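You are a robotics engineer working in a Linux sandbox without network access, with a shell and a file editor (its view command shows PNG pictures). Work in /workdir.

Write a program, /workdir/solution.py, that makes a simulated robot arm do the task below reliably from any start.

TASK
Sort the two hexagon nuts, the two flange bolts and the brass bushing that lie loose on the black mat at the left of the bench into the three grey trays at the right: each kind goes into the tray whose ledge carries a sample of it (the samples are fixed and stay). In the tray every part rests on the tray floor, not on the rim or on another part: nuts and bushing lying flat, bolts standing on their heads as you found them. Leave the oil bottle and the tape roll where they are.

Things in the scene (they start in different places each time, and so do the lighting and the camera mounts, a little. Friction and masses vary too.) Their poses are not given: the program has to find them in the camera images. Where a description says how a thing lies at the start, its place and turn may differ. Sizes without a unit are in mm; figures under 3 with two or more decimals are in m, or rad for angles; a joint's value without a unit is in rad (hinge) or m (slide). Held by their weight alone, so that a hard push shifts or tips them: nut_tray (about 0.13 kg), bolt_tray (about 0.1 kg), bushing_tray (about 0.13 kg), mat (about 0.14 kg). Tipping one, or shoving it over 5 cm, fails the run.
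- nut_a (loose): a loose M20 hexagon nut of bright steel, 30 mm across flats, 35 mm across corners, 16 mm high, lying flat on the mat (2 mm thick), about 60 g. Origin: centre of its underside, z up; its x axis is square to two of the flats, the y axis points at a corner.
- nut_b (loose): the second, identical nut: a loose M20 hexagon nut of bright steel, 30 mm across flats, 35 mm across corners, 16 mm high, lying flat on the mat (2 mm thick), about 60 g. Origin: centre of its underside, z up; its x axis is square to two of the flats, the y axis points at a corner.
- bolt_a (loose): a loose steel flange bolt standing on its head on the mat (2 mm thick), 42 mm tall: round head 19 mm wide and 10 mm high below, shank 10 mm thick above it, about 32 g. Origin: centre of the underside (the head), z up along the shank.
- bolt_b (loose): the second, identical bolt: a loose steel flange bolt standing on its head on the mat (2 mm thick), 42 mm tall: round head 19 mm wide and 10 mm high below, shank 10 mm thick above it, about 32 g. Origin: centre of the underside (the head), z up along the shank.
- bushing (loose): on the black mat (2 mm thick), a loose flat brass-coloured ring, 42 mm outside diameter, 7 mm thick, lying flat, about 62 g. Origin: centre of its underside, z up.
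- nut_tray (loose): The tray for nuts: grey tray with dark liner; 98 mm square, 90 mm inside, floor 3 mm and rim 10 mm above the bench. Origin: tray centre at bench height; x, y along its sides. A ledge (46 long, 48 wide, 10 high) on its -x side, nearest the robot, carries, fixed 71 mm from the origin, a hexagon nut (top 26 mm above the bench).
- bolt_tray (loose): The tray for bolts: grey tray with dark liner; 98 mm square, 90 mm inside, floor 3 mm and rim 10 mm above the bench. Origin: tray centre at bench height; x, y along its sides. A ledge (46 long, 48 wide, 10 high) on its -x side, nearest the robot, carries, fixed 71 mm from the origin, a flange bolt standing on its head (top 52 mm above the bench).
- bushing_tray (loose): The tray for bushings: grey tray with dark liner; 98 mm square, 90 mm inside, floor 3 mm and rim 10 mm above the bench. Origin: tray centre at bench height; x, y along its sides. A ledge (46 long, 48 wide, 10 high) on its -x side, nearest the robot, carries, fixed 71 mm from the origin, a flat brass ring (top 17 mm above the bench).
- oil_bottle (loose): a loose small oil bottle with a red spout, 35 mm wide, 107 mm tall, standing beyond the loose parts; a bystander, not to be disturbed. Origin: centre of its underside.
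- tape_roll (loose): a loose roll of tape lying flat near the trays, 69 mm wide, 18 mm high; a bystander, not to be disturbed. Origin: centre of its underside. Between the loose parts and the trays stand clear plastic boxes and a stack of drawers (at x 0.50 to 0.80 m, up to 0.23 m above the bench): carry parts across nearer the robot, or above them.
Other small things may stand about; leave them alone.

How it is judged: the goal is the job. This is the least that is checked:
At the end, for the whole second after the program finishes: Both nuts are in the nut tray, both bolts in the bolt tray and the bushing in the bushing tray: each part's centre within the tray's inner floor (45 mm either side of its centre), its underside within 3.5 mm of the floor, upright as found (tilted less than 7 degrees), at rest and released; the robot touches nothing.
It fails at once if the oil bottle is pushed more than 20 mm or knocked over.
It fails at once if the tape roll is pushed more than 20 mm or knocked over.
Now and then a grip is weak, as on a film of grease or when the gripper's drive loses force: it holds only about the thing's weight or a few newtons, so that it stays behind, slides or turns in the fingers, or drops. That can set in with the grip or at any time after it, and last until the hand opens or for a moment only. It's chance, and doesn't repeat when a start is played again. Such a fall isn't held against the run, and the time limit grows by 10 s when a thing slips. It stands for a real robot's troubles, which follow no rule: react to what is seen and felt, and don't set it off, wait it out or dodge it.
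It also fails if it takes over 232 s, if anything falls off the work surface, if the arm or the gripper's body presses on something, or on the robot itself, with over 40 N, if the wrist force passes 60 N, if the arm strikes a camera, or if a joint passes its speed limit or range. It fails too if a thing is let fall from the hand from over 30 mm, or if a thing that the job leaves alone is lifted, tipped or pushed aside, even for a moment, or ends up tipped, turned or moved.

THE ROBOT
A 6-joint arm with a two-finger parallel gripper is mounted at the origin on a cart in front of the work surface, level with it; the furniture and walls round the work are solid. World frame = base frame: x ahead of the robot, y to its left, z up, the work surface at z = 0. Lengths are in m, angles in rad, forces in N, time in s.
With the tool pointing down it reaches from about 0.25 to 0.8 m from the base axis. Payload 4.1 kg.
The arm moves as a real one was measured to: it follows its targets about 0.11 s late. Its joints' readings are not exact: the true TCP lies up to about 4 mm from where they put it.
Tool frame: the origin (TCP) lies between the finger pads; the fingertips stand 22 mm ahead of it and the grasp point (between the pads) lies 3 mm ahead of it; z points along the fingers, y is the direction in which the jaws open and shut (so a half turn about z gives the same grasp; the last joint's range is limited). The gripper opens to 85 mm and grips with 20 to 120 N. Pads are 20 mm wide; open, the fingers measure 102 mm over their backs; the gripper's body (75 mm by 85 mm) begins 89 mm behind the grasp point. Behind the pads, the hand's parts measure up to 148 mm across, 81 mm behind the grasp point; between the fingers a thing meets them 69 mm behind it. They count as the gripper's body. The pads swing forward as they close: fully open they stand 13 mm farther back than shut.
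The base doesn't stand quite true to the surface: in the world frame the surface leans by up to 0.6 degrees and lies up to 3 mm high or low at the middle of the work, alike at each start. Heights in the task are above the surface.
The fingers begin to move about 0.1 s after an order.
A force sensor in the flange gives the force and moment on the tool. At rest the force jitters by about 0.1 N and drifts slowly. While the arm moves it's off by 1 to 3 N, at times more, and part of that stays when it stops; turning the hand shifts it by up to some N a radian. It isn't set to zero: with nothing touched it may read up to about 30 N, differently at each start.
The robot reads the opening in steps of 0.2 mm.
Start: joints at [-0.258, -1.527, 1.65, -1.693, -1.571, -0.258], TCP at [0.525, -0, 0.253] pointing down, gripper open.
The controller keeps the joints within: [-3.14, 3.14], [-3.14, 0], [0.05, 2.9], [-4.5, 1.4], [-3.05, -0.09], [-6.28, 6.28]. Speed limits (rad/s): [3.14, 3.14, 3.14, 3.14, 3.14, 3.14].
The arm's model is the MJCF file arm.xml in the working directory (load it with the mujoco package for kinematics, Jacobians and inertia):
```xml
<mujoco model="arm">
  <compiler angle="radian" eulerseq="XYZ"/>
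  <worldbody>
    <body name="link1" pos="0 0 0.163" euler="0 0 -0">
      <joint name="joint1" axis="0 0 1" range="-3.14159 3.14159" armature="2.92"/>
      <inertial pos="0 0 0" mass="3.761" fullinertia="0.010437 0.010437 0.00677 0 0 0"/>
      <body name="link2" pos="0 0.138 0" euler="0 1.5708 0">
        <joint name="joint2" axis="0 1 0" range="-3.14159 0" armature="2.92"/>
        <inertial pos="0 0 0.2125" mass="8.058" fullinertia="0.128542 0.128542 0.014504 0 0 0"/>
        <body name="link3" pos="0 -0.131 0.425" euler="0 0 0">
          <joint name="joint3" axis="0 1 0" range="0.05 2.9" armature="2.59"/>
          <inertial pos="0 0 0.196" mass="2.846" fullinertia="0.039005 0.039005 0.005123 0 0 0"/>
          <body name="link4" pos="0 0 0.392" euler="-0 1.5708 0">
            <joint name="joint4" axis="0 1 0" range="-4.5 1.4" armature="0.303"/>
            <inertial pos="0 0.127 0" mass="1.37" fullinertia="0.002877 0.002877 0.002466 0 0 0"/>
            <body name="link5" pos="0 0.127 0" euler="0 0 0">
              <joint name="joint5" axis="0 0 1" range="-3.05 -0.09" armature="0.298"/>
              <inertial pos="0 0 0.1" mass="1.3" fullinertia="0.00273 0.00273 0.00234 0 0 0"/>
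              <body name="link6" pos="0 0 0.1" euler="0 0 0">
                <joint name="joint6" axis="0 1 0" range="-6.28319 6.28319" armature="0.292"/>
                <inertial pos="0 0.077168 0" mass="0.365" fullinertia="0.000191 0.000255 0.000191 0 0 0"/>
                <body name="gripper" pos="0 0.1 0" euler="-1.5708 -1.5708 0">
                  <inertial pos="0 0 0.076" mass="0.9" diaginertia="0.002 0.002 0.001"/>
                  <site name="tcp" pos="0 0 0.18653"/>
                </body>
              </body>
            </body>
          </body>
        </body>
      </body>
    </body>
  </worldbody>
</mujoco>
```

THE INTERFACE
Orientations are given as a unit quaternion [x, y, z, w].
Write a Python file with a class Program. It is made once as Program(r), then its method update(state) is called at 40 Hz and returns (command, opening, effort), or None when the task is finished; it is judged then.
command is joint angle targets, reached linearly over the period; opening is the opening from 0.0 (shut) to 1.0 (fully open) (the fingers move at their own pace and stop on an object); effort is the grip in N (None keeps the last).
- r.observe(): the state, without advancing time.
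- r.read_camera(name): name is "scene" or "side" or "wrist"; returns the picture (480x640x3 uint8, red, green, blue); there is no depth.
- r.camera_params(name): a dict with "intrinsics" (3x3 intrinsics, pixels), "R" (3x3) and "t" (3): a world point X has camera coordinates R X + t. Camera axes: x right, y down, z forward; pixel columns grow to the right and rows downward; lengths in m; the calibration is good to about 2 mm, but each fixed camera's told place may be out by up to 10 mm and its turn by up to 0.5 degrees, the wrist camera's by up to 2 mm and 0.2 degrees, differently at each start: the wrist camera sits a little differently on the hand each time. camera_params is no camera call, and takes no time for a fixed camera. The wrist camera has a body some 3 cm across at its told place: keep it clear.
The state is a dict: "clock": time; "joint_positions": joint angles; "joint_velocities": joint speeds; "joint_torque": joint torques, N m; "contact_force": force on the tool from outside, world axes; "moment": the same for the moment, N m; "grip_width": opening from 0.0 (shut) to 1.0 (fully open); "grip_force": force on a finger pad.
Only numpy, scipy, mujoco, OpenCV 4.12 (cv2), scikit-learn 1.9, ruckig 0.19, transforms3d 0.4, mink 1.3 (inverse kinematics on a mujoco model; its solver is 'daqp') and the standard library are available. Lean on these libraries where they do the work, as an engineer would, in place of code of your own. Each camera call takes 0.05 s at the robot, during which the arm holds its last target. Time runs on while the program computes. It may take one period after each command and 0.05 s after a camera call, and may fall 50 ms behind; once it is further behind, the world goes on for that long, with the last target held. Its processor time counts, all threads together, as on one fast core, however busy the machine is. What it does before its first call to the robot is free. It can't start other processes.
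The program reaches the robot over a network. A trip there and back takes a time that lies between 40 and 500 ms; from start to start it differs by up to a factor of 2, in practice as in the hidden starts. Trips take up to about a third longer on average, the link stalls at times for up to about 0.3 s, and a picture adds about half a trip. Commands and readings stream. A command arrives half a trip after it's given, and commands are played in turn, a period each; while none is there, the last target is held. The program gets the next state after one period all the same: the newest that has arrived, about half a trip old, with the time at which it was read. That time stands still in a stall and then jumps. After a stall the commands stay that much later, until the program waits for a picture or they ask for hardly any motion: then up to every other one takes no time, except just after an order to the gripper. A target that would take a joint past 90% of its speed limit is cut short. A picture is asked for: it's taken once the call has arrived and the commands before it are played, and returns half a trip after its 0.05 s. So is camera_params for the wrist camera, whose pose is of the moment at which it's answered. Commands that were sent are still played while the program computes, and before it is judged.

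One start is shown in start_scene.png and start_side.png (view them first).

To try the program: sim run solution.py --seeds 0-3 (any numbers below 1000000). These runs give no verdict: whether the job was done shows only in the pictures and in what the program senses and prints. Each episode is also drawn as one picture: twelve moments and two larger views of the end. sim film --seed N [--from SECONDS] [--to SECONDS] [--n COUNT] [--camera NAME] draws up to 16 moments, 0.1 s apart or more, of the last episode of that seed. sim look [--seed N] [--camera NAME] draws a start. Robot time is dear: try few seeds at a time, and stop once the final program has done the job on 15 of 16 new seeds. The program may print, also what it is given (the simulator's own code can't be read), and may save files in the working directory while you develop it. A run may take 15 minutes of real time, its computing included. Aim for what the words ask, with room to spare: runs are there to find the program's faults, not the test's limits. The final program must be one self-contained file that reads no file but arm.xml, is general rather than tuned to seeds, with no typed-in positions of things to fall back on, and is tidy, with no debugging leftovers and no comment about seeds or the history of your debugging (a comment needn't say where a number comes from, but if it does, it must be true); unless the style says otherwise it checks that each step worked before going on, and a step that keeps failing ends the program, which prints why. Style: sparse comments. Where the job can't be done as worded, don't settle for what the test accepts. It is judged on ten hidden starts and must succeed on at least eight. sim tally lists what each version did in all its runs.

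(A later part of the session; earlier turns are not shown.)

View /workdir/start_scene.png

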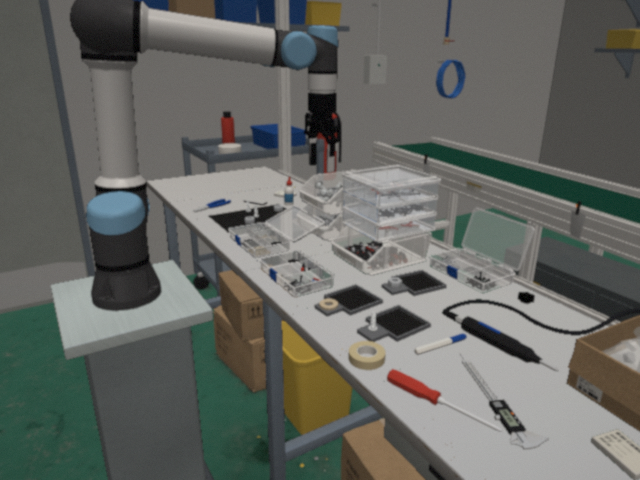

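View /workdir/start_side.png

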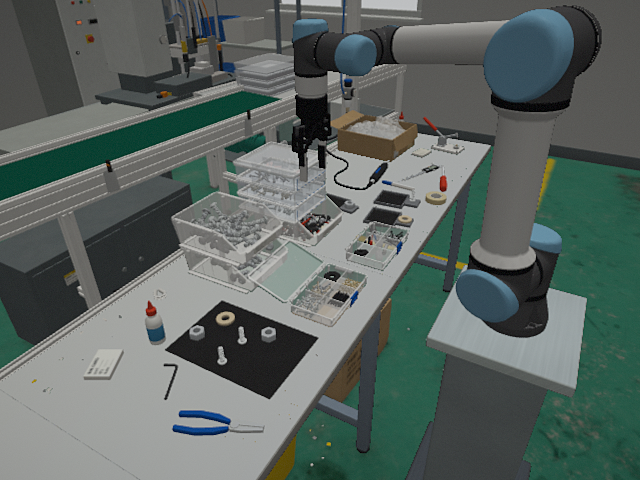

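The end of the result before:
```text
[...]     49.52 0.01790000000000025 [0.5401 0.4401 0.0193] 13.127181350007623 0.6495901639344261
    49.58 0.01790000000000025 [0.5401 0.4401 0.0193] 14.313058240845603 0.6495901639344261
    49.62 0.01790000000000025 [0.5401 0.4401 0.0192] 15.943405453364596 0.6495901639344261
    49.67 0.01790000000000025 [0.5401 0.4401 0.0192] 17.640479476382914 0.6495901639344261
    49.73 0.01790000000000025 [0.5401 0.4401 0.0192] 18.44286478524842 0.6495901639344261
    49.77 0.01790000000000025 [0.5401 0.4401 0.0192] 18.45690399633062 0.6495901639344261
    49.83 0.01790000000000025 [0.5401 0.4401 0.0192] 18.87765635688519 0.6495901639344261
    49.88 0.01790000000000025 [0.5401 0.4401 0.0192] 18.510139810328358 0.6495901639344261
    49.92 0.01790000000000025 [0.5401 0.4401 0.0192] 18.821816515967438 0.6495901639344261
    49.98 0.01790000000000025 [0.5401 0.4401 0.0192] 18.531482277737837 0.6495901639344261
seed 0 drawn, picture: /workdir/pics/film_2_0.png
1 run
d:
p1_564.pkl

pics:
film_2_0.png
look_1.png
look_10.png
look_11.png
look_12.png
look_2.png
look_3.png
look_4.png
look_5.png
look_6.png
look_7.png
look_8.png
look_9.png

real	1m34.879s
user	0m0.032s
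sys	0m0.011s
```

```bash
cd /workdir; python3 -c "
import cv2,numpy as np,pickle
D,L=pickle.load(open('d/p1_564.pkl','rb'))
a=[d[1][...,::-1] for d in D[3:]]
print(len(a))
cv2.imwrite('m.png',np.vstack([np.hstack(a[1:4]),np.hstack(a[4:7])]))
cv2.imwrite('m2.png',np.vstack([np.hstack(a[7:10]),np.hstack(a[11:14])]))"
```

View /workdir/m.png

View /workdir/m2.png

```text
14
```

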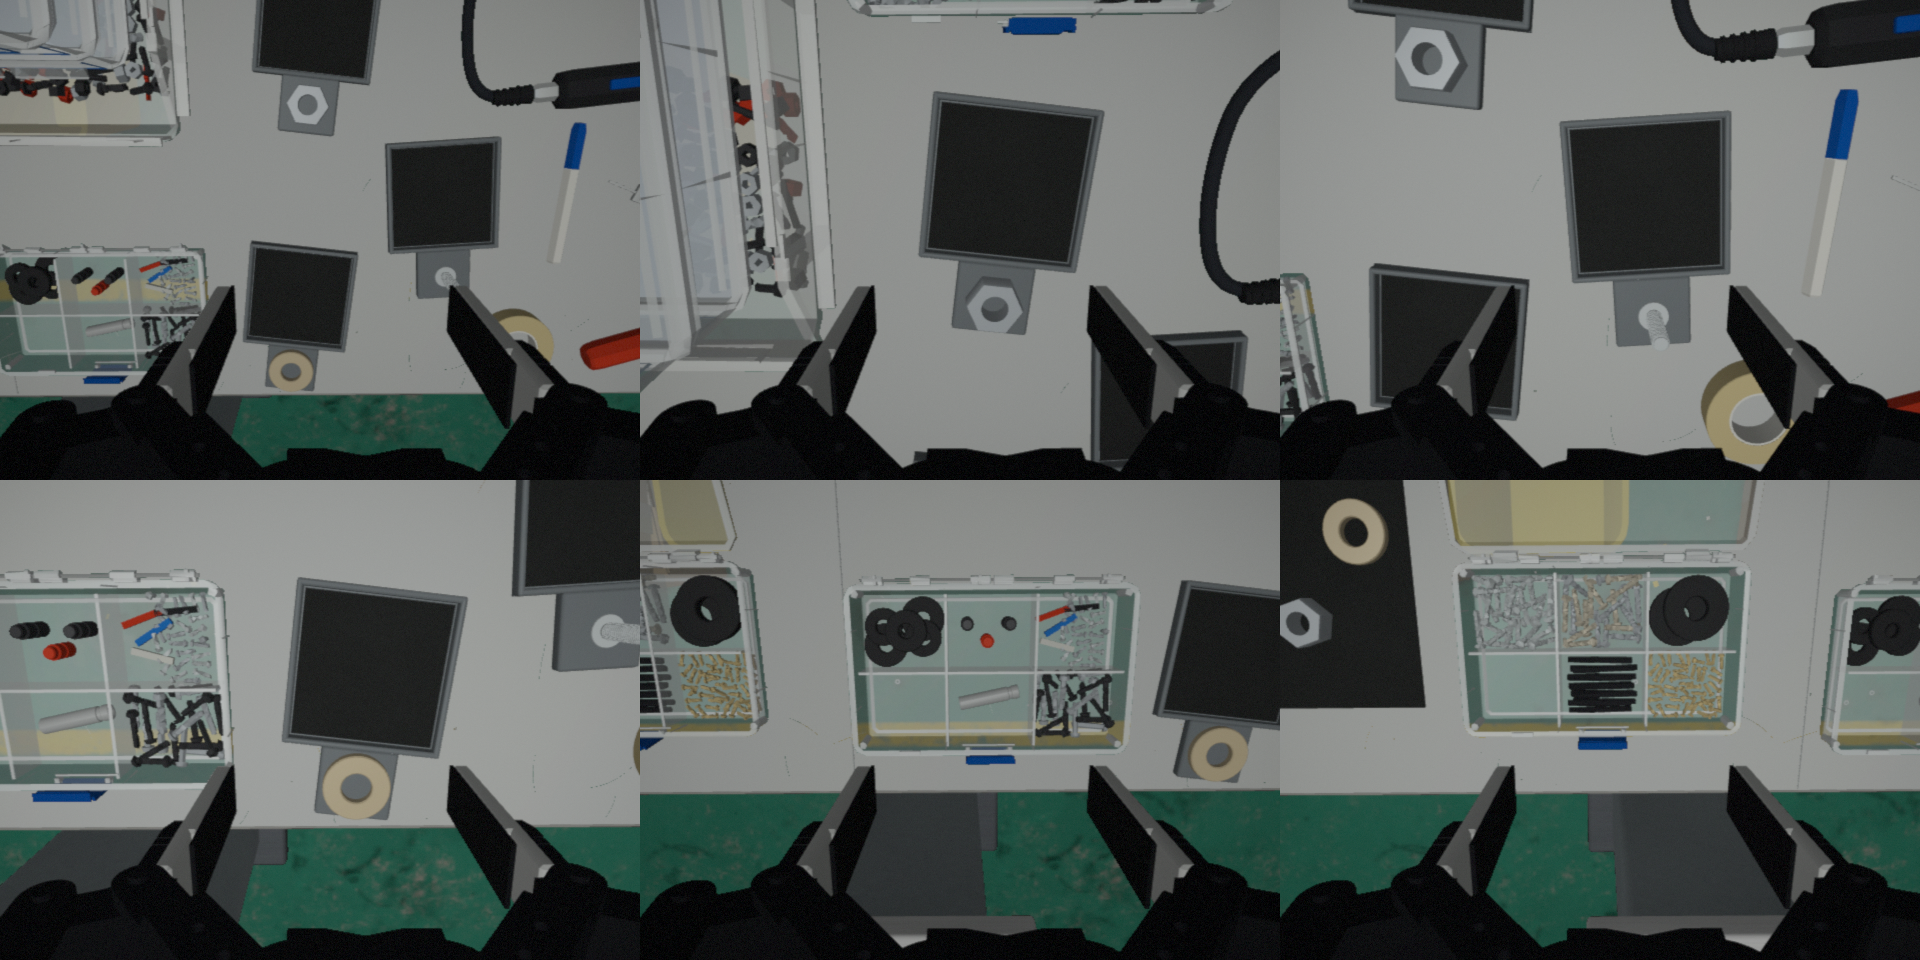

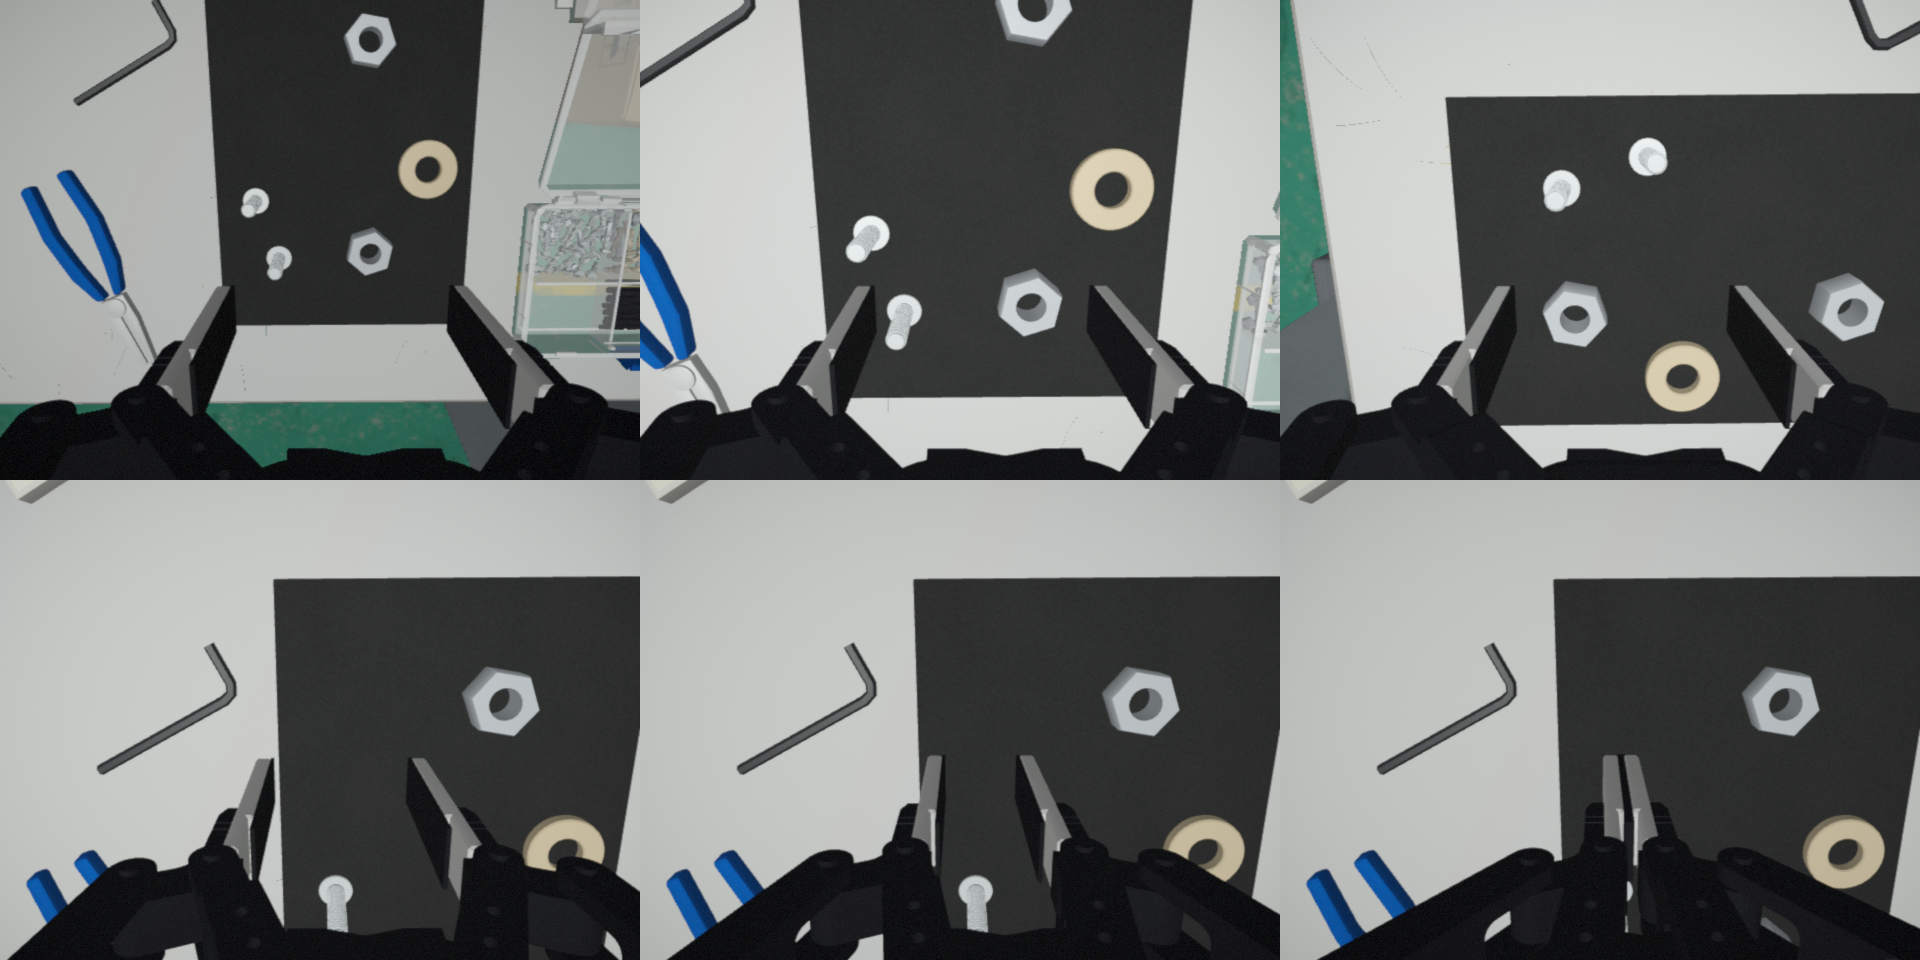

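```bash
cd /workdir; cat > solution.py <<'E'
"""Sort nuts, bolts and a bushing from the mat into the trays that carry their samples.

A hand pose is [x, y, z, yaw, pitch] of the point between the shut fingertips.
"""
from collections import Counter
from dataclasses import dataclass, replace

import cv2
import mink
import mujoco
import numpy as np
from ruckig import InputParameter, Ruckig, Trajectory
from scipy.optimize import least_squares
from scipy.spatial.transform import Rotation

DT = 0.025
STROKE = 0.085
TIP = 0.022
GRIP_EFFORT = 30.0
TOUCH_FORCE = 6.0
TOUCH_LEAD = 0.0016
LOOK_Z = 0.085
CARRY_Z = 0.095
HIGH_Z = 0.26
BOXES_X = 0.50
LANE_X = BOXES_X - 0.10
MAT_TOP = 0.002
TRAY_FLOOR = 0.003
TRAY_HALF = 0.045
SAMPLE_OFFSET = 0.071
PICK_LEAN = np.radians(22)
STAND_LEAN = np.radians(66)
MAX_SETBACKS = 5

WANTED = {"bushing": 1, "bolt": 2, "nut": 2}
RADIUS = {"bushing": 0.021, "bolt": 0.0095, "nut": 0.0173}
GRIP_WIDTH = {"bushing": 0.042, "bolt": 0.010, "nut": 0.030}
MIDDLE = {"bushing": 0.0035, "bolt": 0.024, "nut": 0.008}
TOPPLED_MIDDLE = {"bushing": 0.021, "bolt": 0.0075, "nut": 0.015}
TOPPLED_TILT = {"bushing": np.pi / 2, "bolt": np.radians(98), "nut": np.pi / 2}


class Setback(Exception):
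    """A step failed but can be tried again."""


class GiveUp(Exception):
    """The job cannot be finished."""


# Geometry

def turn(yaw, pitch=0.0):
    return Rotation.from_euler("ZY", [yaw, pitch]).as_matrix()


def heading(yaw):
    return np.array([np.cos(yaw), np.sin(yaw)])


def wrap(angle, period, low):
    return (angle - low) % period + low


def distance(a, b):
    return float(np.hypot(a[0] - b[0], a[1] - b[1]))


def tool_frame(pose):
    rot = turn(pose[3], pose[4]) @ np.diag([1.0, -1.0, -1.0])
    return pose[:3] - TIP * rot[:, 2], rot


def pad_setback(width):
    """How far the finger linkage draws the pads back at this opening."""
    return 0.0572 - np.sqrt(0.0575 ** 2 - (width / 2 - 0.0055) ** 2)


def prism(radius, low, high, sides=20):
    angles = np.pi / 2 + np.arange(sides) * 2 * np.pi / sides
    return np.array([[*(radius * heading(a)), z] for z in (low, high) for a in angles])


SOLIDS = {
    "bushing": [prism(0.021, 0.0, 0.007, 32)],
    "bolt": [prism(0.007, 0.0, 0.008), prism(0.0095, 0.007, 0.010), prism(0.005, 0.010, 0.042)],
    "nut": [prism(0.0173, 0.0, 0.016, 6)],
}


@dataclass(eq=False)
class Rect:
    xy: np.ndarray
    yaw: float
    half: np.ndarray

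    def world(self, local):
        return self.xy + np.asarray(local) @ turn(self.yaw)[:2, :2].T

    def gap(self, points):
        """Distance of points from the outline, negative inside."""
        over = np.abs((np.asarray(points) - self.xy) @ turn(self.yaw)[:2, :2]) - self.half
        return np.linalg.norm(np.maximum(over, 0), axis=-1) + np.minimum(over.max(axis=-1), 0)

    def outline(self, steps=12):
        corners = self.world(self.half * np.array([[1, 1], [-1, 1], [-1, -1], [1, -1]]))
        return np.vstack([np.linspace(corners[i - 1], corners[i], steps, endpoint=False)
                          for i in range(4)])


@dataclass(eq=False)
class Part:
    """xy is the part's middle, floor what it rests on; a toppled part's axis points along yaw."""
    kind: str
    xy: np.ndarray
    floor: float
    yaw: float = 0.0
    toppled: bool = False

    @property
    def middle(self):
        return np.append(self.xy, self.floor + (TOPPLED_MIDDLE if self.toppled else MIDDLE)[self.kind])

    def hulls(self, view):
        rot = turn(self.yaw, TOPPLED_TILT[self.kind] if self.toppled else 0.0)
        origin = self.middle - MIDDLE[self.kind] * rot[:, 2]
        for solid in SOLIDS[self.kind]:
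            pixels = view.project(solid @ rot.T + origin)
            yield pixels[cv2.convexHull(pixels.astype(np.float32), returnPoints=False)[:, 0]]

    def silhouette(self, view, grow=0):
        mask = np.zeros(view.image.shape[:2], np.uint8)
        for hull in self.hulls(view):
            cv2.fillConvexPoly(mask, np.round(hull * 16).astype(np.int32), 1, shift=4)
        return cv2.dilate(mask, disc(grow)) if grow else mask


# Vision

@dataclass(eq=False)
class View:
    image: np.ndarray
    intrinsics: np.ndarray
    rot: np.ndarray
    eye: np.ndarray
    clear_rows: int = 480

    def project(self, points):
        pixels = (np.asarray(points) - self.eye) @ (self.intrinsics @ self.rot).T
        return pixels[..., :2] / pixels[..., 2:]

    def locate(self, pixel, z):
        ray = self.rot.T @ np.linalg.solve(self.intrinsics, [*pixel, 1.0])
        return (self.eye + ray * (z - self.eye[2]) / ray[2])[:2]

    def plan(self, corner, size, z, step):
        """The plane at height z seen from above: columns run along x, rows along y."""
        grid = np.column_stack([[step, 0, 0], [0, step, 0], np.append(corner, z) - self.eye])
        return cv2.warpPerspective(self.image, self.intrinsics @ self.rot @ grid,
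                                   tuple(round(s / step) for s in size),
                                   flags=cv2.INTER_LINEAR | cv2.WARP_INVERSE_MAP,
                                   borderMode=cv2.BORDER_REPLICATE)

    def colour(self, points):
        u, v = np.round(self.project(points)).astype(int).T
        return np.median(self.image[v.clip(0, 479), u.clip(0, 639)], axis=0)


def disc(radius):
    return cv2.getStructuringElement(cv2.MORPH_ELLIPSE, (2 * radius + 1, 2 * radius + 1))


def opened(mask, radius):
    return cv2.morphologyEx(mask.astype(np.uint8), cv2.MORPH_OPEN, disc(radius))


def blobs(mask, min_area):
    found = cv2.findContours(mask.astype(np.uint8), cv2.RETR_EXTERNAL, cv2.CHAIN_APPROX_NONE)[0]
    return sorted((c[:, 0] for c in found if cv2.contourArea(c) >= min_area),
                  key=cv2.contourArea, reverse=True)


def filled(contour):
    return cv2.fillPoly(np.zeros((480, 640), np.uint8), [contour.astype(np.int32)], 1)


def centroid(contour):
    moments = cv2.moments(contour)
    return np.array([moments["m10"], moments["m01"]]) / moments["m00"]


def yellowness(rgb):
    return float(np.log((rgb[0] + 1.0) / (rgb[2] + 1.0)))


def dark_rects(view, corner, size, z, step, min_width):
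    """Dark patches on the bench, largest first."""
    value = cv2.blur(view.plan(corner, size, z, step), (3, 3)).max(axis=2)
    dark, bench = np.percentile(value, [2, 75])
    mask = opened(value < dark + 0.3 * (bench - dark), 2)
    cv2.fillPoly(mask, blobs(mask, 0), 1)
    rects = []
    for contour in blobs(opened(mask, round(min_width / step / 2)), (0.06 / step) ** 2):
        centre, sides, angle = cv2.minAreaRect(contour)
        quarters = round(angle / 90)
        rects.append(Rect(corner + step * np.array(centre), np.radians(angle - 90 * quarters),
                          step / 2 * np.roll(sides, quarters)))
    return rects


def outline_error(part, view, contour):
    points = contour[::max(1, len(contour) // 70)]
    gaps = []
    for hull in part.hulls(view):
        edges = np.roll(hull, -1, axis=0) - hull
        normals = edges[:, ::-1] * [1, -1] / (np.linalg.norm(edges, axis=1, keepdims=True) + 1e-9)
        gaps.append((points @ normals.T - (hull * normals).sum(axis=1)).max(axis=1))
    return np.min(gaps, axis=0)


def fit(guess, sightings):
    """Match a part's outline to (view, contour) pairs; two or more also give its height."""
    def moved(x):
        floor = guess.floor + (x[3] / 1000 if len(sightings) > 1 else 0.0)
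        return replace(guess, xy=guess.xy + x[:2] / 1000, yaw=guess.yaw + x[2] / 15, floor=floor)

    def errors(x):
        return np.concatenate([outline_error(moved(x), *s) for s in sightings] + [0.02 * x])

    part = moved(least_squares(errors, np.zeros(4), loss="cauchy", f_scale=1.5, x_scale=4.0,
                               ftol=1e-3, max_nfev=20).x)
    inside = outside = total = 0
    for view, contour in sightings:
        shape, blob = part.silhouette(view), filled(contour)
        inside += cv2.countNonZero(shape & blob)
        outside += cv2.countNonZero(shape & ~cv2.dilate(blob, disc(1)))
        total += cv2.countNonZero(blob)
    return (inside - 2 * outside) / total, part


def best_fit(kinds, floor, sightings):
    """The part that explains most of a blob, with the share that it explains."""
    view, contour = sightings[0]
    centre = centroid(contour)
    xy = view.locate(centre, floor + 0.01)
    reach = view.locate(max(contour, key=lambda p: distance(p, centre)), floor + 0.01) - xy
    along = np.arctan2(reach[1], reach[0])
    standing = [Part(k, xy, floor, yaw) for k in kinds for yaw in ((0, 0.5) if k == "nut" else (0,))]
    toppled = [Part(k, xy, floor, along + yaw, True) for k in kinds
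               for yaw in ((0, np.pi) if k == "bolt" else (1.1, 2.0))]
    touching = [replace(p, xy=xy + side * reach) for p in standing for side in (-0.5, 0.5)]
    best = (-np.inf, None)
    for guesses, handicap in ((standing, 0.0), (toppled, 0.03), (touching, 0.0)):
        for guess in guesses:
            score, part = fit(guess, sightings)
            if score - handicap > best[0]:
                best = (score - handicap, part)
        if best[0] > 0.88:
            break
    return best


def parts_on(view, ground, floor):
    """The bright parts on a dark rectangle: the mat or a tray's liner."""
    border = replace(ground, half=ground.half - 0.002).outline(1)
    region = filled(np.round(view.project(np.column_stack([border, [floor] * 4]))))
    region[view.clear_rows:] = 0
    gray = cv2.GaussianBlur(cv2.cvtColor(view.image, cv2.COLOR_RGB2GRAY), (3, 3), 0)
    dark = np.percentile(gray[region > 0], 35)
    around = (region == 0) & (gray > 2 * dark)
    bench = np.median(view.image[around][::20], axis=0)
    bright = gray > dark + 0.28 * (bench.mean() - dark)
    region &= filled(cv2.convexHull(blobs(opened(region & ~bright, 2), 0)[0]))
    mask = opened(region & bright, 2)
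    min_area = (0.012 * view.intrinsics[0, 0] / (view.eye[2] - floor)) ** 2
    parts = []
    while found := blobs(mask, min_area):
        contour, blob = found[0], filled(found[0])
        cut_off = contour.min() < 2 or (contour.max(axis=0) > [637, view.clear_rows - 3]).any()
        brass = yellowness(cv2.mean(view.image, blob & mask)) - yellowness(bench) > 0.1
        kinds = ["bushing"] if brass else ["nut", "bolt"]
        score, part = (0, None) if cut_off else best_fit(kinds, floor, [(view, contour)])
        if score > 0.3:
            parts.append(part)
            mask = opened(mask & ~part.silhouette(view, 2), 2)
        else:
            mask &= ~blob
    return parts


def changes(view, before, known):
    """Outlines of what is new since an earlier picture from the same pose, known parts aside."""
    new, old = (cv2.GaussianBlur(i.astype(np.float32), (0, 0), 1.0) for i in (view.image, before))
    new *= np.median((old[::4, ::4] + 1)[:60] / (new[::4, ::4] + 1)[:60], axis=(0, 1))
    change = np.linalg.norm(new - old, axis=2)
    mask = change > np.maximum(4 * np.median(change), 0.35 * cv2.dilate(change, disc(3)))
    mask = cv2.morphologyEx(mask.astype(np.uint8), cv2.MORPH_CLOSE, disc(2))
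    for part in known:
        mask &= ~part.silhouette(view, 4)
    cv2.fillPoly(mask, blobs(mask, 0), 1)
    return blobs(opened(mask, 2), 150)[:4]


def triangulate(sightings):
    """The point that the blobs' centres share, and how many pixels it misses them by."""
    view, contour = sightings[0]
    result = least_squares(
        lambda p: np.concatenate([v.project(p) - centroid(c) for v, c in sightings]),
        np.append(view.locate(centroid(contour), 0.01), 0.01))
    return result.x, np.abs(result.fun).max()


# Motion

def ramp(speed, acceleration):
    """A jerk-limited run from 0 to 1, one value per period."""
    goal = InputParameter(1)
    goal.current_position, goal.target_position = [0.0], [1.0]
    goal.max_velocity, goal.max_acceleration = [speed], [acceleration]
    goal.max_jerk = [8 * acceleration]
    path = Trajectory(1)
    Ruckig(1).calculate(goal, path)
    times = np.minimum(np.arange(DT, path.duration + DT, DT), path.duration)
    return np.array([path.at_time(t)[0][0] for t in times])


def blend(poses, speed, acceleration):
    """A path through the poses in which each leg begins as the one before it ends."""
    legs, start = [], 0
    for step in np.diff(poses, axis=0):
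        length = max(np.linalg.norm(step[:3]), 0.3 * abs(step[3]), 0.45 * abs(step[4]))
        if length > 1e-5:
            share = ramp(speed / length, acceleration / length)
            legs.append((start, share, step))
            start += int(np.searchsorted(share, max(0.85, 1 - 0.03 / length)))
    ticks = np.arange(max([first + len(share) for first, share, _ in legs], default=1))
    path = np.tile(poses[0], (len(ticks), 1))
    for first, share, step in legs:
        path += np.outer(np.interp(ticks, first + np.arange(len(share)), share, left=0), step)
    return path


class Arm:
    """Motion, grip and wrist camera. Its generators yield once per control period."""

    def __init__(self, robot):
        self.config = mink.Configuration(mujoco.MjModel.from_xml_path("arm.xml"))
        self.task = mink.FrameTask("tcp", "site", position_cost=1.0, orientation_cost=0.3)
        self.robot = robot
        self.state = robot.observe()
        self.joints = np.array(self.state["joint_positions"])
        self.opening = 1.0
        self.holding = False
        tcp, rot = self.measured_frame()
        self.pose = np.array([*self.measured_tip(), np.arctan2(rot[1, 0], rot[0, 0]), 0.0])
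        camera = robot.camera_params("wrist")
        self.intrinsics = camera["intrinsics"]
        self.camera_rot = camera["R"] @ rot
        self.camera_offset = rot.T @ (-camera["R"].T @ camera["t"] - tcp)

    @property
    def width(self):
        return self.state["grip_width"] * STROKE

    @property
    def force(self):
        return self.state["contact_force"][2]

    def measured_frame(self):
        self.config.update(np.array(self.state["joint_positions"]))
        frame = self.config.get_transform_frame_to_world("tcp", "site")
        return frame.translation().copy(), frame.rotation().as_matrix()

    def measured_tip(self):
        tcp, rot = self.measured_frame()
        return tcp + TIP * rot[:, 2]

    def aim(self, pose):
        tcp, rot = tool_frame(pose)
        self.config.update(self.joints)
        self.task.set_target(mink.SE3.from_rotation_and_translation(mink.SO3.from_matrix(rot), tcp))
        for _ in range(20):
            if np.linalg.norm(self.task.compute_error(self.config)) < 1e-5:
                self.pose, self.joints = pose.copy(), self.config.q.copy()
                return
            velocity = mink.solve_ik(self.config, [self.task], 1.0, "daqp", 1e-8)
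            self.config.integrate_inplace(velocity, 1.0)
        raise GiveUp(f"the hand cannot reach {pose.round(3)}")

    def dropped(self):
        return self.holding and self.width < 0.004

    def wait(self, seconds):
        for _ in range(round(seconds / DT)):
            yield

    def move(self, *poses, speed=0.5, acceleration=1.2):
        """Follow the poses, braking early if the held part is lost."""
        path = blend(np.array([self.pose, *poses], float), speed, acceleration)
        ticks = np.arange(len(path))
        tick, rate = -1.0, 1.0
        while tick < ticks[-1] and rate > 0:
            tick += rate
            self.aim(np.array([np.interp(tick, ticks, column) for column in path.T]))
            yield
            if self.dropped():
                rate -= 0.07
        if self.dropped():
            raise Setback("it slipped out of the fingers")

    def at_height(self, z):
        return np.array([*self.pose[:2], z, *self.pose[3:]])

    def touch_down(self, pose, margin):
        """Go to margin above the pose, then feel for the surface; returns the height of contact."""
        free = self.force
        start = pose + [0, 0, margin, 0, 0]
        yield from self.move([*pose[:2], max(self.pose[2], start[2]), *pose[3:]], start,
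                             speed=0.3, acceleration=0.8)
        for _ in range(80):
            if self.measured_tip()[2] < start[2] + 0.0005 or self.force - free > 2 * TOUCH_FORCE:
                break
            yield
        if self.force - free < 2 * TOUCH_FORCE:
            free = self.force
        for _ in range(round(25 / DT)):
            z = self.measured_tip()[2]
            if self.force - free > TOUCH_FORCE:
                return z
            if self.dropped():
                raise Setback("it slipped out of the fingers")
            if z < pose[2] - 0.025:
                break
            # A bounded lead over the last reading bounds the force, however late the link is.
            self.aim(self.at_height(np.clip(z - TOUCH_LEAD, self.pose[2] - 0.006 * DT, self.pose[2])))
            yield
        raise GiveUp("felt no surface under the hand")

    def set_width(self, width):
        self.opening = min(width / STROKE, 1.0)

    def fingers(self, width):
        """Drive the fingers and wait until they have stopped."""
        self.set_width(width)
        first = last = self.width
        since = self.state["clock"]
        for _ in range(round(2.5 / DT)):
            yield
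            if abs(self.width - last) > 0.0003:
                last, since = self.width, self.state["clock"]
            if abs(last - first) > 0.001 and self.state["clock"] - since > 0.15:
                return

    def camera_over(self, xy, z, yaw):
        pose = np.array([0.0, 0.0, z, yaw, 0.0])
        pose[:2] = xy - (tool_frame(pose)[1] @ self.camera_offset)[:2]
        return pose

    def view(self, image, pose):
        tcp, rot = tool_frame(pose)
        view = View(image, self.intrinsics, self.camera_rot @ rot.T, tcp + rot @ self.camera_offset)
        view.clear_rows = int(view.project(tcp + rot @ [0.012, 0, TIP])[1])
        return view

    def look(self):
        yield from self.wait(0.35)
        return self.view(self.robot.read_camera("wrist"), self.pose)


# The job

class Program:
    def __init__(self, r):
        cv2.setNumThreads(1)
        self.robot = r
        self.arm = Arm(r)
        self.mat = None
        self.boxes = None
        self.tall_things = []
        self.trays = {}
        self.parts = []
        self.references = []
        self.touches = []
        self.job = self.run()

    def update(self, state):
        self.arm.state = state
        try:
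            next(self.job)
        except StopIteration:
            return None
        except GiveUp as reason:
            self.report(f"giving up: {reason}")
            return None
        return self.arm.joints, self.arm.opening, GRIP_EFFORT

    def report(self, text):
        print(f"{self.arm.state['clock']:.1f} s: {text}")

    def run(self):
        yield from self.survey()
        setbacks = Counter()
        last_seen = self.mat.xy
        for _ in range(40):
            missing = Counter(WANTED) - Counter(p.kind for p in self.parts)
            waiting = [p for kind in WANTED for p in self.parts
                       if p.kind == kind and not self.is_sorted(p)]
            if not missing and not waiting:
                self.report("all five parts are in their trays")
                return
            sought = [kind for kind in missing if setbacks[kind] < MAX_SETBACKS]
            waiting = [p for p in waiting if setbacks[p.kind] < MAX_SETBACKS]
            if not sought and not waiting:
                break
            kind = sought[0] if sought else waiting[0].kind
            try:
                if sought:
                    yield from self.search(kind, last_seen)
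                else:
                    yield from self.transfer(waiting[0])
            except Setback as reason:
                self.report(f"{kind}: {reason}")
                setbacks[kind] += 1
                self.arm.holding = False
            last_seen = self.arm.pose[:2]
        done = sum(self.is_sorted(p) for p in self.parts)
        raise GiveUp(f"repeated setbacks {dict(setbacks)}; {done} of 5 parts are sorted")

    # Knowledge of the bench

    def bench_height(self, xy):
        """The bench's height by the nearest touch, and the margin to allow on it."""
        if not self.touches:
            return 0.0, 0.009
        touch = min(self.touches, key=lambda t: distance(t, xy))
        return touch[2], min(0.002 + 0.012 * distance(touch, xy), 0.009)

    def thickness(self, ground):
        return MAT_TOP if ground is self.mat else TRAY_FLOOR

    def floor(self, ground, xy):
        return self.bench_height(xy)[0] + self.thickness(ground)

    def ground_of(self, part):
        """The mat or tray floor that holds the whole part, if any."""
        reach = 0.02 if part.toppled else 0.85 * RADIUS[part.kind]
        return next((g for g in (self.mat, *self.trays.values()) if g.gap(part.xy) < -reach), None)

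    def free_slot(self, kind):
        """The roomiest place for the next part in its tray, and the gap to its neighbour."""
        tray = self.trays[kind]
        others = [p for p in self.parts if tray.gap(p.xy) < 0]
        slots = tray.world([[0, 0]] if WANTED[kind] == 1 else [[-0.021, -0.005], [0.021, 0.005]])
        gaps = [min([distance(s, p.xy) - RADIUS[p.kind] - RADIUS[kind] for p in others], default=1)
                for s in slots]
        return slots[np.argmax(gaps)], max(gaps)

    def is_sorted(self, part):
        tray = self.trays[part.kind]
        if part.toppled or self.ground_of(part) is not tray:
            return False
        mates = [p for p in self.parts if p is not part and tray.gap(p.xy) < 0]
        if any(distance(p.xy, part.xy) < 0.8 * (RADIUS[p.kind] + RADIUS[part.kind])
               for p in mates if not p.toppled):
            return False
        return len(mates) + 1 >= WANTED[part.kind] or self.free_slot(part.kind)[1] > 0.003

    # Looking

    def fixed_view(self, name):
        camera = self.robot.camera_params(name)
        return View(self.robot.read_camera(name), camera["intrinsics"], camera["R"],
                    -camera["R"].T @ camera["t"])

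    def overview(self):
        """Place the mat, the tall things and the trays roughly with the fixed cameras."""
        for _ in range(3):
            side, scene = self.fixed_view("side"), self.fixed_view("scene")
            mats = [r for r in dark_rects(side, np.array([0.25, 0.0]), (0.55, 0.7), 0, 0.002, 0.03)
                    if r.half.min() > 0.06]
            trays = [r for r in dark_rects(scene, np.array([0.25, -0.7]), (0.55, 0.7), 0.007, 0.002, 0.05)
                     if r.half.min() > 0.03 and r.half.max() < 0.075]
            if mats and len(trays) >= 3:
                break
        else:
            raise GiveUp(f"the fixed cameras show {len(mats)} mats and {len(trays)} trays")
        self.mat = mats[0]
        left = self.mat.outline()[:, 1].min() - 0.035
        right = max(t.xy[1] for t in trays) + 0.08
        self.boxes = Rect(np.array([BOXES_X + 0.15, (left + right) / 2]), 0.0,
                          np.array([0.15, (left - right) / 2]))
        rgb = side.image.astype(int)
        red = rgb[..., 0] > 1.6 * rgb[..., 1:].max(axis=2) + 15
        spouts = [side.locate(centroid(c), 0.09) for c in blobs(red, 15)]
        self.tall_things = [self.boxes] + [Rect(xy, 0.0, np.full(2, 0.02)) for xy in spouts
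                                           if 0 < self.mat.gap(xy) < 0.2]
        return trays

    def survey(self):
        yield from self.survey_trays(self.overview())
        places = np.array([t.xy for t in self.trays.values()])
        for y in np.linspace(places[:, 1].mean(), self.mat.xy[1], 6):
            pose = np.array([self.mat.xy[0], y, HIGH_Z, 0.0, 0.0])
            yield from self.travel(pose)
            self.references.append((pose, (yield from self.arm.look()).image))
        yield from self.survey_mat()
        # With the parts painted out, these pictures show the bench as it would be without them.
        for pose, image in self.references:
            view = self.arm.view(image, pose)
            for part in self.parts:
                image[:] = cv2.inpaint(image, part.silhouette(view, 5), 2, cv2.INPAINT_NS)

    def measure_tray(self, rough):
        """Look down on a tray; returns the view and its floor's outline, if that is found."""
        yield from self.travel(self.arm.camera_over(rough.world([0.01, 0]), CARRY_Z, rough.yaw), STROKE)
        view = yield from self.arm.look()
        z = self.bench_height(rough.xy)[0] + TRAY_FLOOR
        for rect in dark_rects(view, rough.xy - 0.09, (0.18, 0.18), z, 0.0005, 0.004):
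            if np.abs(rect.half - TRAY_HALF).max() < 0.006 and distance(rect.xy, rough.xy) < 0.045:
                return view, replace(rect, half=np.full(2, TRAY_HALF))
        return view, None

    def survey_trays(self, candidates):
        found = []
        for rough in sorted(candidates, key=lambda r: -r.xy[0]):
            view, tray = yield from self.measure_tray(replace(rough, yaw=0.0))
            if tray:
                # A circle of 12.5 mm radius lies on the ring and on the nut, but round the bolt.
                sample = np.append(tray.world([-SAMPLE_OFFSET, 0]), 0)
                found.append((tray, view.colour(prism(0.0125, 0.017, 0.026) + sample),
                              view.colour(prism(0.027, 0.01, 0.01, 4) @ turn(tray.yaw + np.pi / 4).T + sample)))
        if len(found) != 3:
            raise GiveUp(f"the wrist camera confirms {len(found)} trays")
        brass = [yellowness(ring) - yellowness(ledge) for _, ring, ledge in found]
        bushing = found.pop(int(np.argmax(brass)))
        shine = [ring.sum() / ledge.sum() for _, ring, ledge in found]
        nut = found.pop(int(np.argmax(shine)))
        if np.diff(sorted(brass))[-1] < 0.08 or max(shine) < 1.1 * min(shine):
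            raise GiveUp("the trays' samples cannot be told apart")
        self.trays = {"bushing": bushing[0], "nut": nut[0], "bolt": found[0][0]}

    def survey_mat(self):
        """Find the parts from two headings; their apparent shift is the camera mount's error."""
        arm, shots = self.arm, []
        for yaw in (0.0, np.pi / 2):
            yield from self.travel(arm.camera_over(self.mat.xy + 0.022, 0.20, yaw))
            view = yield from arm.look()
            shots.append((view, tool_frame(arm.pose)[1][:2, :2]))
        self.measure_mat(view)
        first, second = (parts_on(v, self.mat, MAT_TOP) for v, _ in shots)
        shifts = [b.xy - a.xy for a in first for b in second
                  if a.kind == b.kind and distance(a.xy, b.xy) < 0.008]
        if shifts:
            arm.camera_offset[:2] += np.linalg.solve(shots[0][1] - shots[1][1], np.median(shifts, axis=0))
        view = arm.view(view.image, arm.pose)
        self.measure_mat(view)
        self.parts = parts_on(view, self.mat, MAT_TOP)

    def measure_mat(self, view):
        image = view.image.copy()
        image[view.clear_rows:] = np.percentile(image[:view.clear_rows:4, ::4], 75)
        reach = self.mat.half + 0.06
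        rects = dark_rects(replace(view, image=image), self.mat.xy - reach, 2 * reach, MAT_TOP, 0.001, 0.012)
        if not rects or np.abs(rects[0].half - self.mat.half).max() > 0.025:
            raise GiveUp("the wrist camera does not find the mat")
        self.mat = rects[0]

    def inspect(self, ground, xy, yaw=0.0):
        """Look closely at a tray, or at a place on the mat, and update the parts known there."""
        if ground is self.mat:
            yield from self.travel(self.arm.camera_over(xy, LOOK_Z, yaw), STROKE)
            view = yield from self.arm.look()
            zone = Rect(xy, yaw, np.full(2, 0.03))
        else:
            view, tray = yield from self.measure_tray(ground)
            if tray:
                ground.xy, ground.yaw = tray.xy, tray.yaw
            zone = ground
        seen = [p for p in parts_on(view, ground, self.floor(ground, xy))
                if zone.gap(p.xy) < 0.015 and self.ground_of(p) is ground]
        self.parts = seen + [p for p in self.parts
                             if (zone.gap(p.xy) > 0 or self.ground_of(p) is not ground)
                             and all(distance(p.xy, s.xy) > 0.012 for s in seen)]
        return seen

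    def search(self, kind, near):
        """Find a lost part by comparing the bench with the pictures from the survey."""
        earlier, best = [], (0.0, None)
        for pose, before in sorted(self.references, key=lambda r: distance(r[0], near)):
            yield from self.travel(pose, STROKE)
            view = yield from self.arm.look()
            fresh = [(view, contour) for contour in changes(view, before, self.parts)]
            for pair in ([a, b] for a in fresh for b in earlier):
                point, miss = triangulate(pair)
                if miss < 6 and -0.02 < point[2] < 0.12:
                    best = max(best, best_fit([kind], point[2] - 0.01, pair), key=lambda b: b[0])
            earlier += fresh
            if best[0] > 0.75:
                break
        score, part = best
        if score < 0.35:
            raise Setback("it is nowhere to be seen")
        self.report(f"{kind}: found {'on its side ' * part.toppled}at {part.middle.round(3)}")
        self.parts.append(part)

    # Handling

    def travel(self, goal, width=None):
        """Rise, pass the boxes on the robot's side unless above them, and go to the goal."""
        arm = self.arm
        if width and arm.pose[2] < LOOK_Z - 0.02:
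            yield from arm.move(arm.at_height(LOOK_Z))
        if width:
            arm.set_width(width)
        start = arm.at_height(max(arm.pose[2], min(goal[2], CARRY_Z)))
        line = np.linspace(start, goal, 30)
        route = [start]
        if ((self.boxes.gap(line[:, :2]) < 0.06) & (line[:, 2] < HIGH_Z - 0.01)).any():
            sides = self.boxes.xy[1] + np.array([-1, 1]) * (self.boxes.half[1] + 0.02)
            ys = np.clip([start[1], goal[1]], *sides)
            top = max(start[2], goal[2])
            if top > 0.18:
                route += [[*p[:2], HIGH_Z, *p[3:]] for p in (start, goal)]
            elif abs(ys[1] - ys[0]) > 0.08:
                route += [[LANE_X, y, max(top, CARRY_Z), p[3], 0.0] for y, p in zip(ys, (start, goal))]
        yield from arm.move(*route, goal)

    def clearance(self, part, yaw, width, pitch=0.0):
        """The least gap between the hand, gripping the part this way, and anything else."""
        ahead = heading(yaw)
        lean = ahead * np.sin(pitch)
        fingers = Rect(part.xy, yaw, np.array([0.011, width / 2 + 0.009]))
        links = Rect(part.xy + 0.04 * lean, yaw, np.array([0.016, width / 2 + 0.022]))
        upper = np.vstack([Rect(part.xy + 0.10 * lean, yaw, np.array([0.02, 0.074])).outline(),
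                           Rect(part.xy + 0.19 * lean + 0.075 * ahead, yaw, np.full(2, 0.02)).outline()])
        gaps = [thing.gap(upper).min() + 0.005 for thing in self.tall_things]
        for other in self.parts:
            if other is not part:
                reach = 0.026 if other.toppled else RADIUS[other.kind]
                gaps.append((links if other.kind == "bolt" else fingers).gap(other.xy) - reach)
        rims = np.vstack([replace(t, half=t.half + 0.002).outline(30) for t in self.trays.values()])
        for side in (-1, 1):
            pad = Rect(fingers.world([0, side * (width / 2 + 0.002)]), yaw, np.array([0.011, 0.007]))
            gaps.append(pad.gap(rims).min() - 0.002)
        return min(gaps)

    def plan_grip(self, part):
        """The hand's yaw and pitch, and the opening with which it comes down."""
        if part.toppled:
            width = 2 * RADIUS[part.kind] + 0.01
            ends = (0.0,) if part.kind == "bolt" else (0.0, np.pi)
            for pitch, turns in ((PICK_LEAN, ends), (0.0, (0.0, np.pi))):
                yaws = [wrap(part.yaw + t, 2 * np.pi, -np.pi) for t in turns]
                gap, yaw = max((self.clearance(part, y, width, pitch), y) for y in yaws)
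                if gap > 0.005:
                    break
            return yaw, pitch, width
        width = GRIP_WIDTH[part.kind] + (0.02 if part.kind == "bolt" else 0.014)
        yaws = part.yaw + np.arange(6) * np.pi / 3 if part.kind == "nut" else np.arange(24) * np.pi / 12
        yaw = max(wrap(yaws, 2 * np.pi, -np.pi),
                  key=lambda y: min(self.clearance(part, y, width), 0.02) - 0.002 * abs(y))
        return yaw, 0.0, width

    def transfer(self, part):
        ground = self.ground_of(part)
        if ground:
            seen = yield from self.inspect(ground, part.xy, self.look_yaw(part.xy, self.plan_grip(part)[0]))
            seen = [p for p in seen if p.kind == part.kind and distance(p.xy, part.xy) < 0.03]
            if not seen:
                raise Setback("it is not where it was last seen")
            part = min(seen, key=lambda p: distance(p.xy, part.xy))
            if self.is_sorted(part):
                return
        hang = yield from self.pick(part, ground)
        if part.toppled:
            yield from self.stand_up(part)
        else:
            yield from self.place(part.kind, hang, ground is not None)

    def look_yaw(self, xy, wish):
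        """The heading nearest the wish that keeps the hand off tall things while it looks at xy."""
        def cost(yaw):
            hand = Rect(self.arm.camera_over(xy, LOOK_Z, yaw)[:2], yaw, np.array([0.025, 0.074]))
            gap = min(thing.gap(hand.outline()).min() for thing in self.tall_things)
            return abs(yaw - wish) - 200 * min(gap, 0.01)
        return min(wish + np.radians(np.arange(-180, 180, 15)), key=cost)

    def pick(self, part, ground):
        """Grip the part; returns how far it reaches below the fingertips."""
        arm = self.arm
        yaw, pitch, width = self.plan_grip(part)
        pose = np.array([*part.xy, part.floor, yaw, pitch])
        margin = self.bench_height(part.xy)[1] if ground is self.mat else 0.012
        arm.set_width(width)
        if ground is None:
            margin = 0.03
            yield from self.travel(pose + [0, 0, CARRY_Z, 0, 0])
        expected = GRIP_WIDTH[part.kind]
        if part.kind == "bolt" and not part.toppled and ground:
            floor = part.floor
            yield from arm.move([*part.xy, arm.pose[2], yaw, 0], pose + [0, 0, 0.014, 0, 0],
                                speed=0.3, acceleration=0.8)
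        else:
            sink = pad_setback(width) - 0.01 * np.sin(pitch)
            contact = yield from arm.touch_down(pose - [0, 0, sink, 0, 0], margin)
            floor = contact + sink
            if ground is self.mat and not part.toppled:
                self.touches.append([*part.xy, floor - MAT_TOP])
            lift = 0.014 if part.kind == "bolt" and not part.toppled else 0.001
            yield from arm.move(arm.at_height(contact + pad_setback(width) - pad_setback(expected) + lift))
        yield from arm.fingers(0.0)
        self.parts.remove(part)
        if not expected - 0.003 < arm.width < 2 * RADIUS[part.kind] + 0.003:
            gripped = arm.width
            yield from arm.fingers(width)
            raise Setback(f"the fingers closed to {gripped * 1000:.0f} mm")
        arm.holding = True
        return arm.pose[2] - floor

    def held_shape(self, kind, hang):
        """The bright pixels between the pads, as the wrist camera sees them."""
        arm = self.arm
        view = arm.view(self.robot.read_camera("wrist"), arm.pose)
        part = Part(kind, arm.pose[:2], arm.pose[2] - hang, arm.pose[3] + np.pi / 2)
        gray = cv2.cvtColor(view.image, cv2.COLOR_RGB2GRAY)
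        pixels = cv2.GaussianBlur(gray, (3, 3), 0)[part.silhouette(view, 8) > 0]
        return pixels > 0.7 * np.percentile(pixels, 90)

    def set_down(self, pose, margin):
        arm = self.arm
        contact = yield from arm.touch_down(pose, margin)
        yield from arm.move(arm.at_height(contact + 0.0003))
        arm.holding = False
        yield from arm.fingers(arm.width + 0.011)
        return contact

    def place(self, kind, hang, trusted):
        arm, tray = self.arm, self.trays[kind]
        shape = self.held_shape(kind, hang)
        width = arm.width
        xy = self.free_slot(kind)[0]
        yield from arm.move(arm.at_height(max(arm.pose[2] + 0.05, CARRY_Z)), acceleration=0.8)
        yield from self.travel(np.array([*xy, CARRY_Z, tray.yaw, 0.0]))
        now = self.held_shape(kind, hang)
        steady = trusted and abs(arm.width - width) < 0.001 and (shape & now).sum() > 0.8 * (shape | now).sum()
        margin = self.bench_height(xy)[1]
        if not steady:
            self.report(f"{kind}: it may have shifted in the fingers, lowering it slowly")
            margin += 0.025 if kind == "bolt" else 0.015
        pose = np.array([*xy, self.floor(tray, xy) + hang, tray.yaw, 0.0])
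        contact = yield from self.set_down(pose, margin)
        if steady:
            self.touches.append([*xy, contact - hang - TRAY_FLOOR])
        seen = yield from self.inspect(tray, xy)
        if not any(p.kind == kind and distance(p.xy, xy) < 0.02 and self.is_sorted(p) for p in seen):
            raise Setback("it does not rest in the tray as it should")

    def stand_up(self, part):
        """Set a toppled part upright on the mat, or first lay it where the hand has room to lean."""
        arm = self.arm
        # Leaning to the left, square to the arm, keeps the wrist off the bench and the boxes.
        yaw = np.arctan2(self.mat.xy[1], self.mat.xy[0]) - np.pi / 2

        def room(xy):
            hand = Rect(xy - 0.05 * heading(yaw), yaw, np.array([0.075, 0.04]))
            return min([hand.gap(p.xy) - RADIUS[p.kind] for p in self.parts]
                       + [-self.mat.gap(xy) - 0.02, self.boxes.gap(xy) - 0.09])

        steps = np.linspace(-0.8, 0.8, 11)
        xy = max((self.mat.world(self.mat.half * [a, b]) for a in steps for b in steps), key=room)
        grip = arm.pose.copy()
        in_hand = tool_frame(grip)[1].T @ (part.middle - grip[:3])
        if grip[4] > PICK_LEAN / 2:
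            pose = np.array([*xy, self.floor(self.mat, xy) + MIDDLE[part.kind], yaw, STAND_LEAN])
        else:
            lay = wrap(grip[3] - part.yaw + yaw + np.pi, 2 * np.pi, -np.pi)
            pose = np.array([*xy, self.floor(self.mat, xy) + TOPPLED_MIDDLE[part.kind], lay, 0.0])
        pose[:3] -= tool_frame(pose)[1] @ in_hand
        pose[2] = max(pose[2], self.floor(self.mat, xy) + 0.01 * np.sin(pose[4]))
        yield from arm.move(arm.at_height(max(arm.pose[2] + 0.05, CARRY_Z)), acceleration=0.8)
        yield from self.travel(np.array([*pose[:2], CARRY_Z, pose[3], 0.0]))
        yield from arm.move([*pose[:2], CARRY_Z, *pose[3:]])
        yield from arm.wait(0.7)
        yield from self.set_down(pose, 0.012)
        back = arm.pose - [*(0.04 * tool_frame(arm.pose)[1][:, 2]), 0, 0]
        yield from arm.move(back, [*back[:2], CARRY_Z, *back[3:]], [*back[:2], CARRY_Z, back[3], 0.0])
        seen = yield from self.inspect(self.mat, xy, self.look_yaw(xy, pose[3]))
        if pose[4] and not any(p.kind == part.kind and not p.toppled for p in seen):
            raise Setback("it did not stay upright")
E
sed -i 's/yaws = part.yaw + np.arange(6) \* np.pi \/ 3 if/yaws = part.yaw + np.arange(0.5, 6) * np.pi \/ 3 if/' solution.py
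cat > t1.py <<'E'
import pickle,time
from solution import *
np.set_printoptions(precision=4,suppress=True,linewidth=150)
D,L=pickle.load(open('d/p1_564.pkl','rb'))
V=[View(d[1],d[2]['intrinsics'],d[2]['R'],-d[2]['R'].T@d[2]['t'],275 if d[0]=='wrist' else 480) for d in D]
P=Program.__new__(Program); P.fixed_view=lambda n:V[0] if n=='scene' else V[1]
tr=P.overview(); print(tr,P.mat,P.tall_things,sep='\n')
for i,r in zip((5,6,7),sorted(tr,key=lambda r:-r.xy[0])):
    t=time.time();print(dark_rects(V[i],r.xy-.09,(.18,.18),.003,.0005,.004),time.time()-t)
for i in range(9,15):
    V[i].clear_rows=285
    t=time.time();ps=parts_on(V[i],P.mat,.002);print(i,time.time()-t)
    for p in ps: print('  ',p.kind,p.xy,round(np.degrees(p.yaw)%60,1),p.toppled)
for k in range(1,13,2):
    P.fixed_view=lambda n:replace(V[0],image=cv2.imread(f'pics/look_{k+1}.png')[...,::-1].copy()) if n=='scene' else replace(V[1],image=cv2.imread(f'pics/look_{k}.png')[...,::-1].copy())
    tr=P.overview(); print([(t.xy,t.half) for t in tr],P.mat.xy,[t.xy for t in P.tall_things])
E
python3 t1.py
```

```text
[Rect(xy=array([ 0.3999, -0.2817]), yaw=np.float64(-0.14189708446300242), half=array([0.0488, 0.0523])), Rect(xy=array([ 0.6471, -0.3053]), yaw=np.float64(-0.14189708446300242), half=array([0.0482, 0.052 ])), Rect(xy=array([ 0.498, -0.414]), yaw=np.float64(0.0), half=array([0.046, 0.052]))]
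Rect(xy=array([0.478, 0.386]), yaw=np.float64(0.0), half=array([0.13 , 0.092]))
[Rect(xy=array([0.65  , 0.0286]), yaw=0.0, half=array([0.15  , 0.2304])), Rect(xy=array([0.6632, 0.4461]), yaw=0.0, half=array([0.02, 0.02]))]
[Rect(xy=array([ 0.6335, -0.3101]), yaw=np.float64(-0.1093185016900086), half=array([0.0446, 0.0445]))] 0.00652766227722168
[Rect(xy=array([ 0.4847, -0.4205]), yaw=np.float64(0.06146095594668827), half=array([0.0446, 0.0446]))] 0.006185054779052734
[Rect(xy=array([ 0.3899, -0.2922]), yaw=np.float64(-0.11272761420141904), half=array([0.0446, 0.0446]))] 0.005407094955444336
9 0.018249988555908203
   bushing [0.4768 0.3165] 1.2 False
10 0.09405875205993652
   bushing [0.477  0.3157] 59.3 False
   nut [0.5633 0.3603] 50.3 False
   nut [0.4162 0.3568] 19.1 False
   bolt [0.4109 0.4246] 59.8 False
   bolt [0.4545 0.4406] 0.5 False
11 0.03934121131896973
   bushing [0.4772 0.315 ] 4.5 False
   bolt [0.4549 0.44  ] 6.3 False
12 0.055045127868652344
   bolt [0.412  0.4234] 1.1 False
   bolt [0.4552 0.4394] 58.3 False
13 0.0570828914642334
   bushing [0.4783 0.3163] 59.5 False
   nut [0.5647 0.3611] 50.2 False
   nut [0.4179 0.3577] 18.4 False
14 0.02571702003479004
   nut [0.5637 0.3596] 49.2 False
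[(array([ 0.373, -0.284]), array([0.043, 0.044])), (array([ 0.587, -0.342]), array([0.043, 0.044])), (array([ 0.476, -0.44 ]), array([0.042, 0.046]))] [0.4851 0.3737] [array([0.65  , 0.0196]), array([0.6904, 0.4197])]
[(array([ 0.4346, -0.2741]), array([0.0434, 0.0516])), (array([ 0.4846, -0.4298]), array([0.0429, 0.0505])), (array([ 0.6007, -0.294 ]), array([0.0426, 0.0505]))] [0.456 0.377] [array([0.65  , 0.0274]), array([0.6417, 0.4081])]
[(array([ 0.4152, -0.3195]), array([0.0418, 0.0501])), (array([ 0.6001, -0.3326]), array([0.0408, 0.0494])), (array([ 0.446, -0.456]), array([0.04 , 0.044]))] [0.4989 0.3501] [array([ 0.65  , -0.0149]), array([0.6935, 0.381 ])]
[(array([ 0.3779, -0.2764]), array([0.0464, 0.0544])), (array([ 0.4549, -0.4259]), array([0.0445, 0.0528])), (array([ 0.6162, -0.3071]), array([0.045 , 0.0536]))] [0.4733 0.383 ] [array([0.65  , 0.0284]), array([0.6523, 0.4248])]
[(array([ 0.4142, -0.3313]), array([0.0419, 0.0418])), (array([ 0.453, -0.466]), array([0.041, 0.042])), (array([ 0.589, -0.355]), array([0.039, 0.041]))] [0.4743 0.3607] [array([ 0.65  , -0.0118]), array([0.6708, 0.3963])]
[(array([ 0.415, -0.322]), array([0.043, 0.05 ])), (array([ 0.585, -0.351]), array([0.045, 0.049])), (array([ 0.452, -0.447]), array([0.042, 0.045]))] [0.4909 0.3566] [array([ 0.65  , -0.0109]), array([0.6489, 0.4596])]
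```

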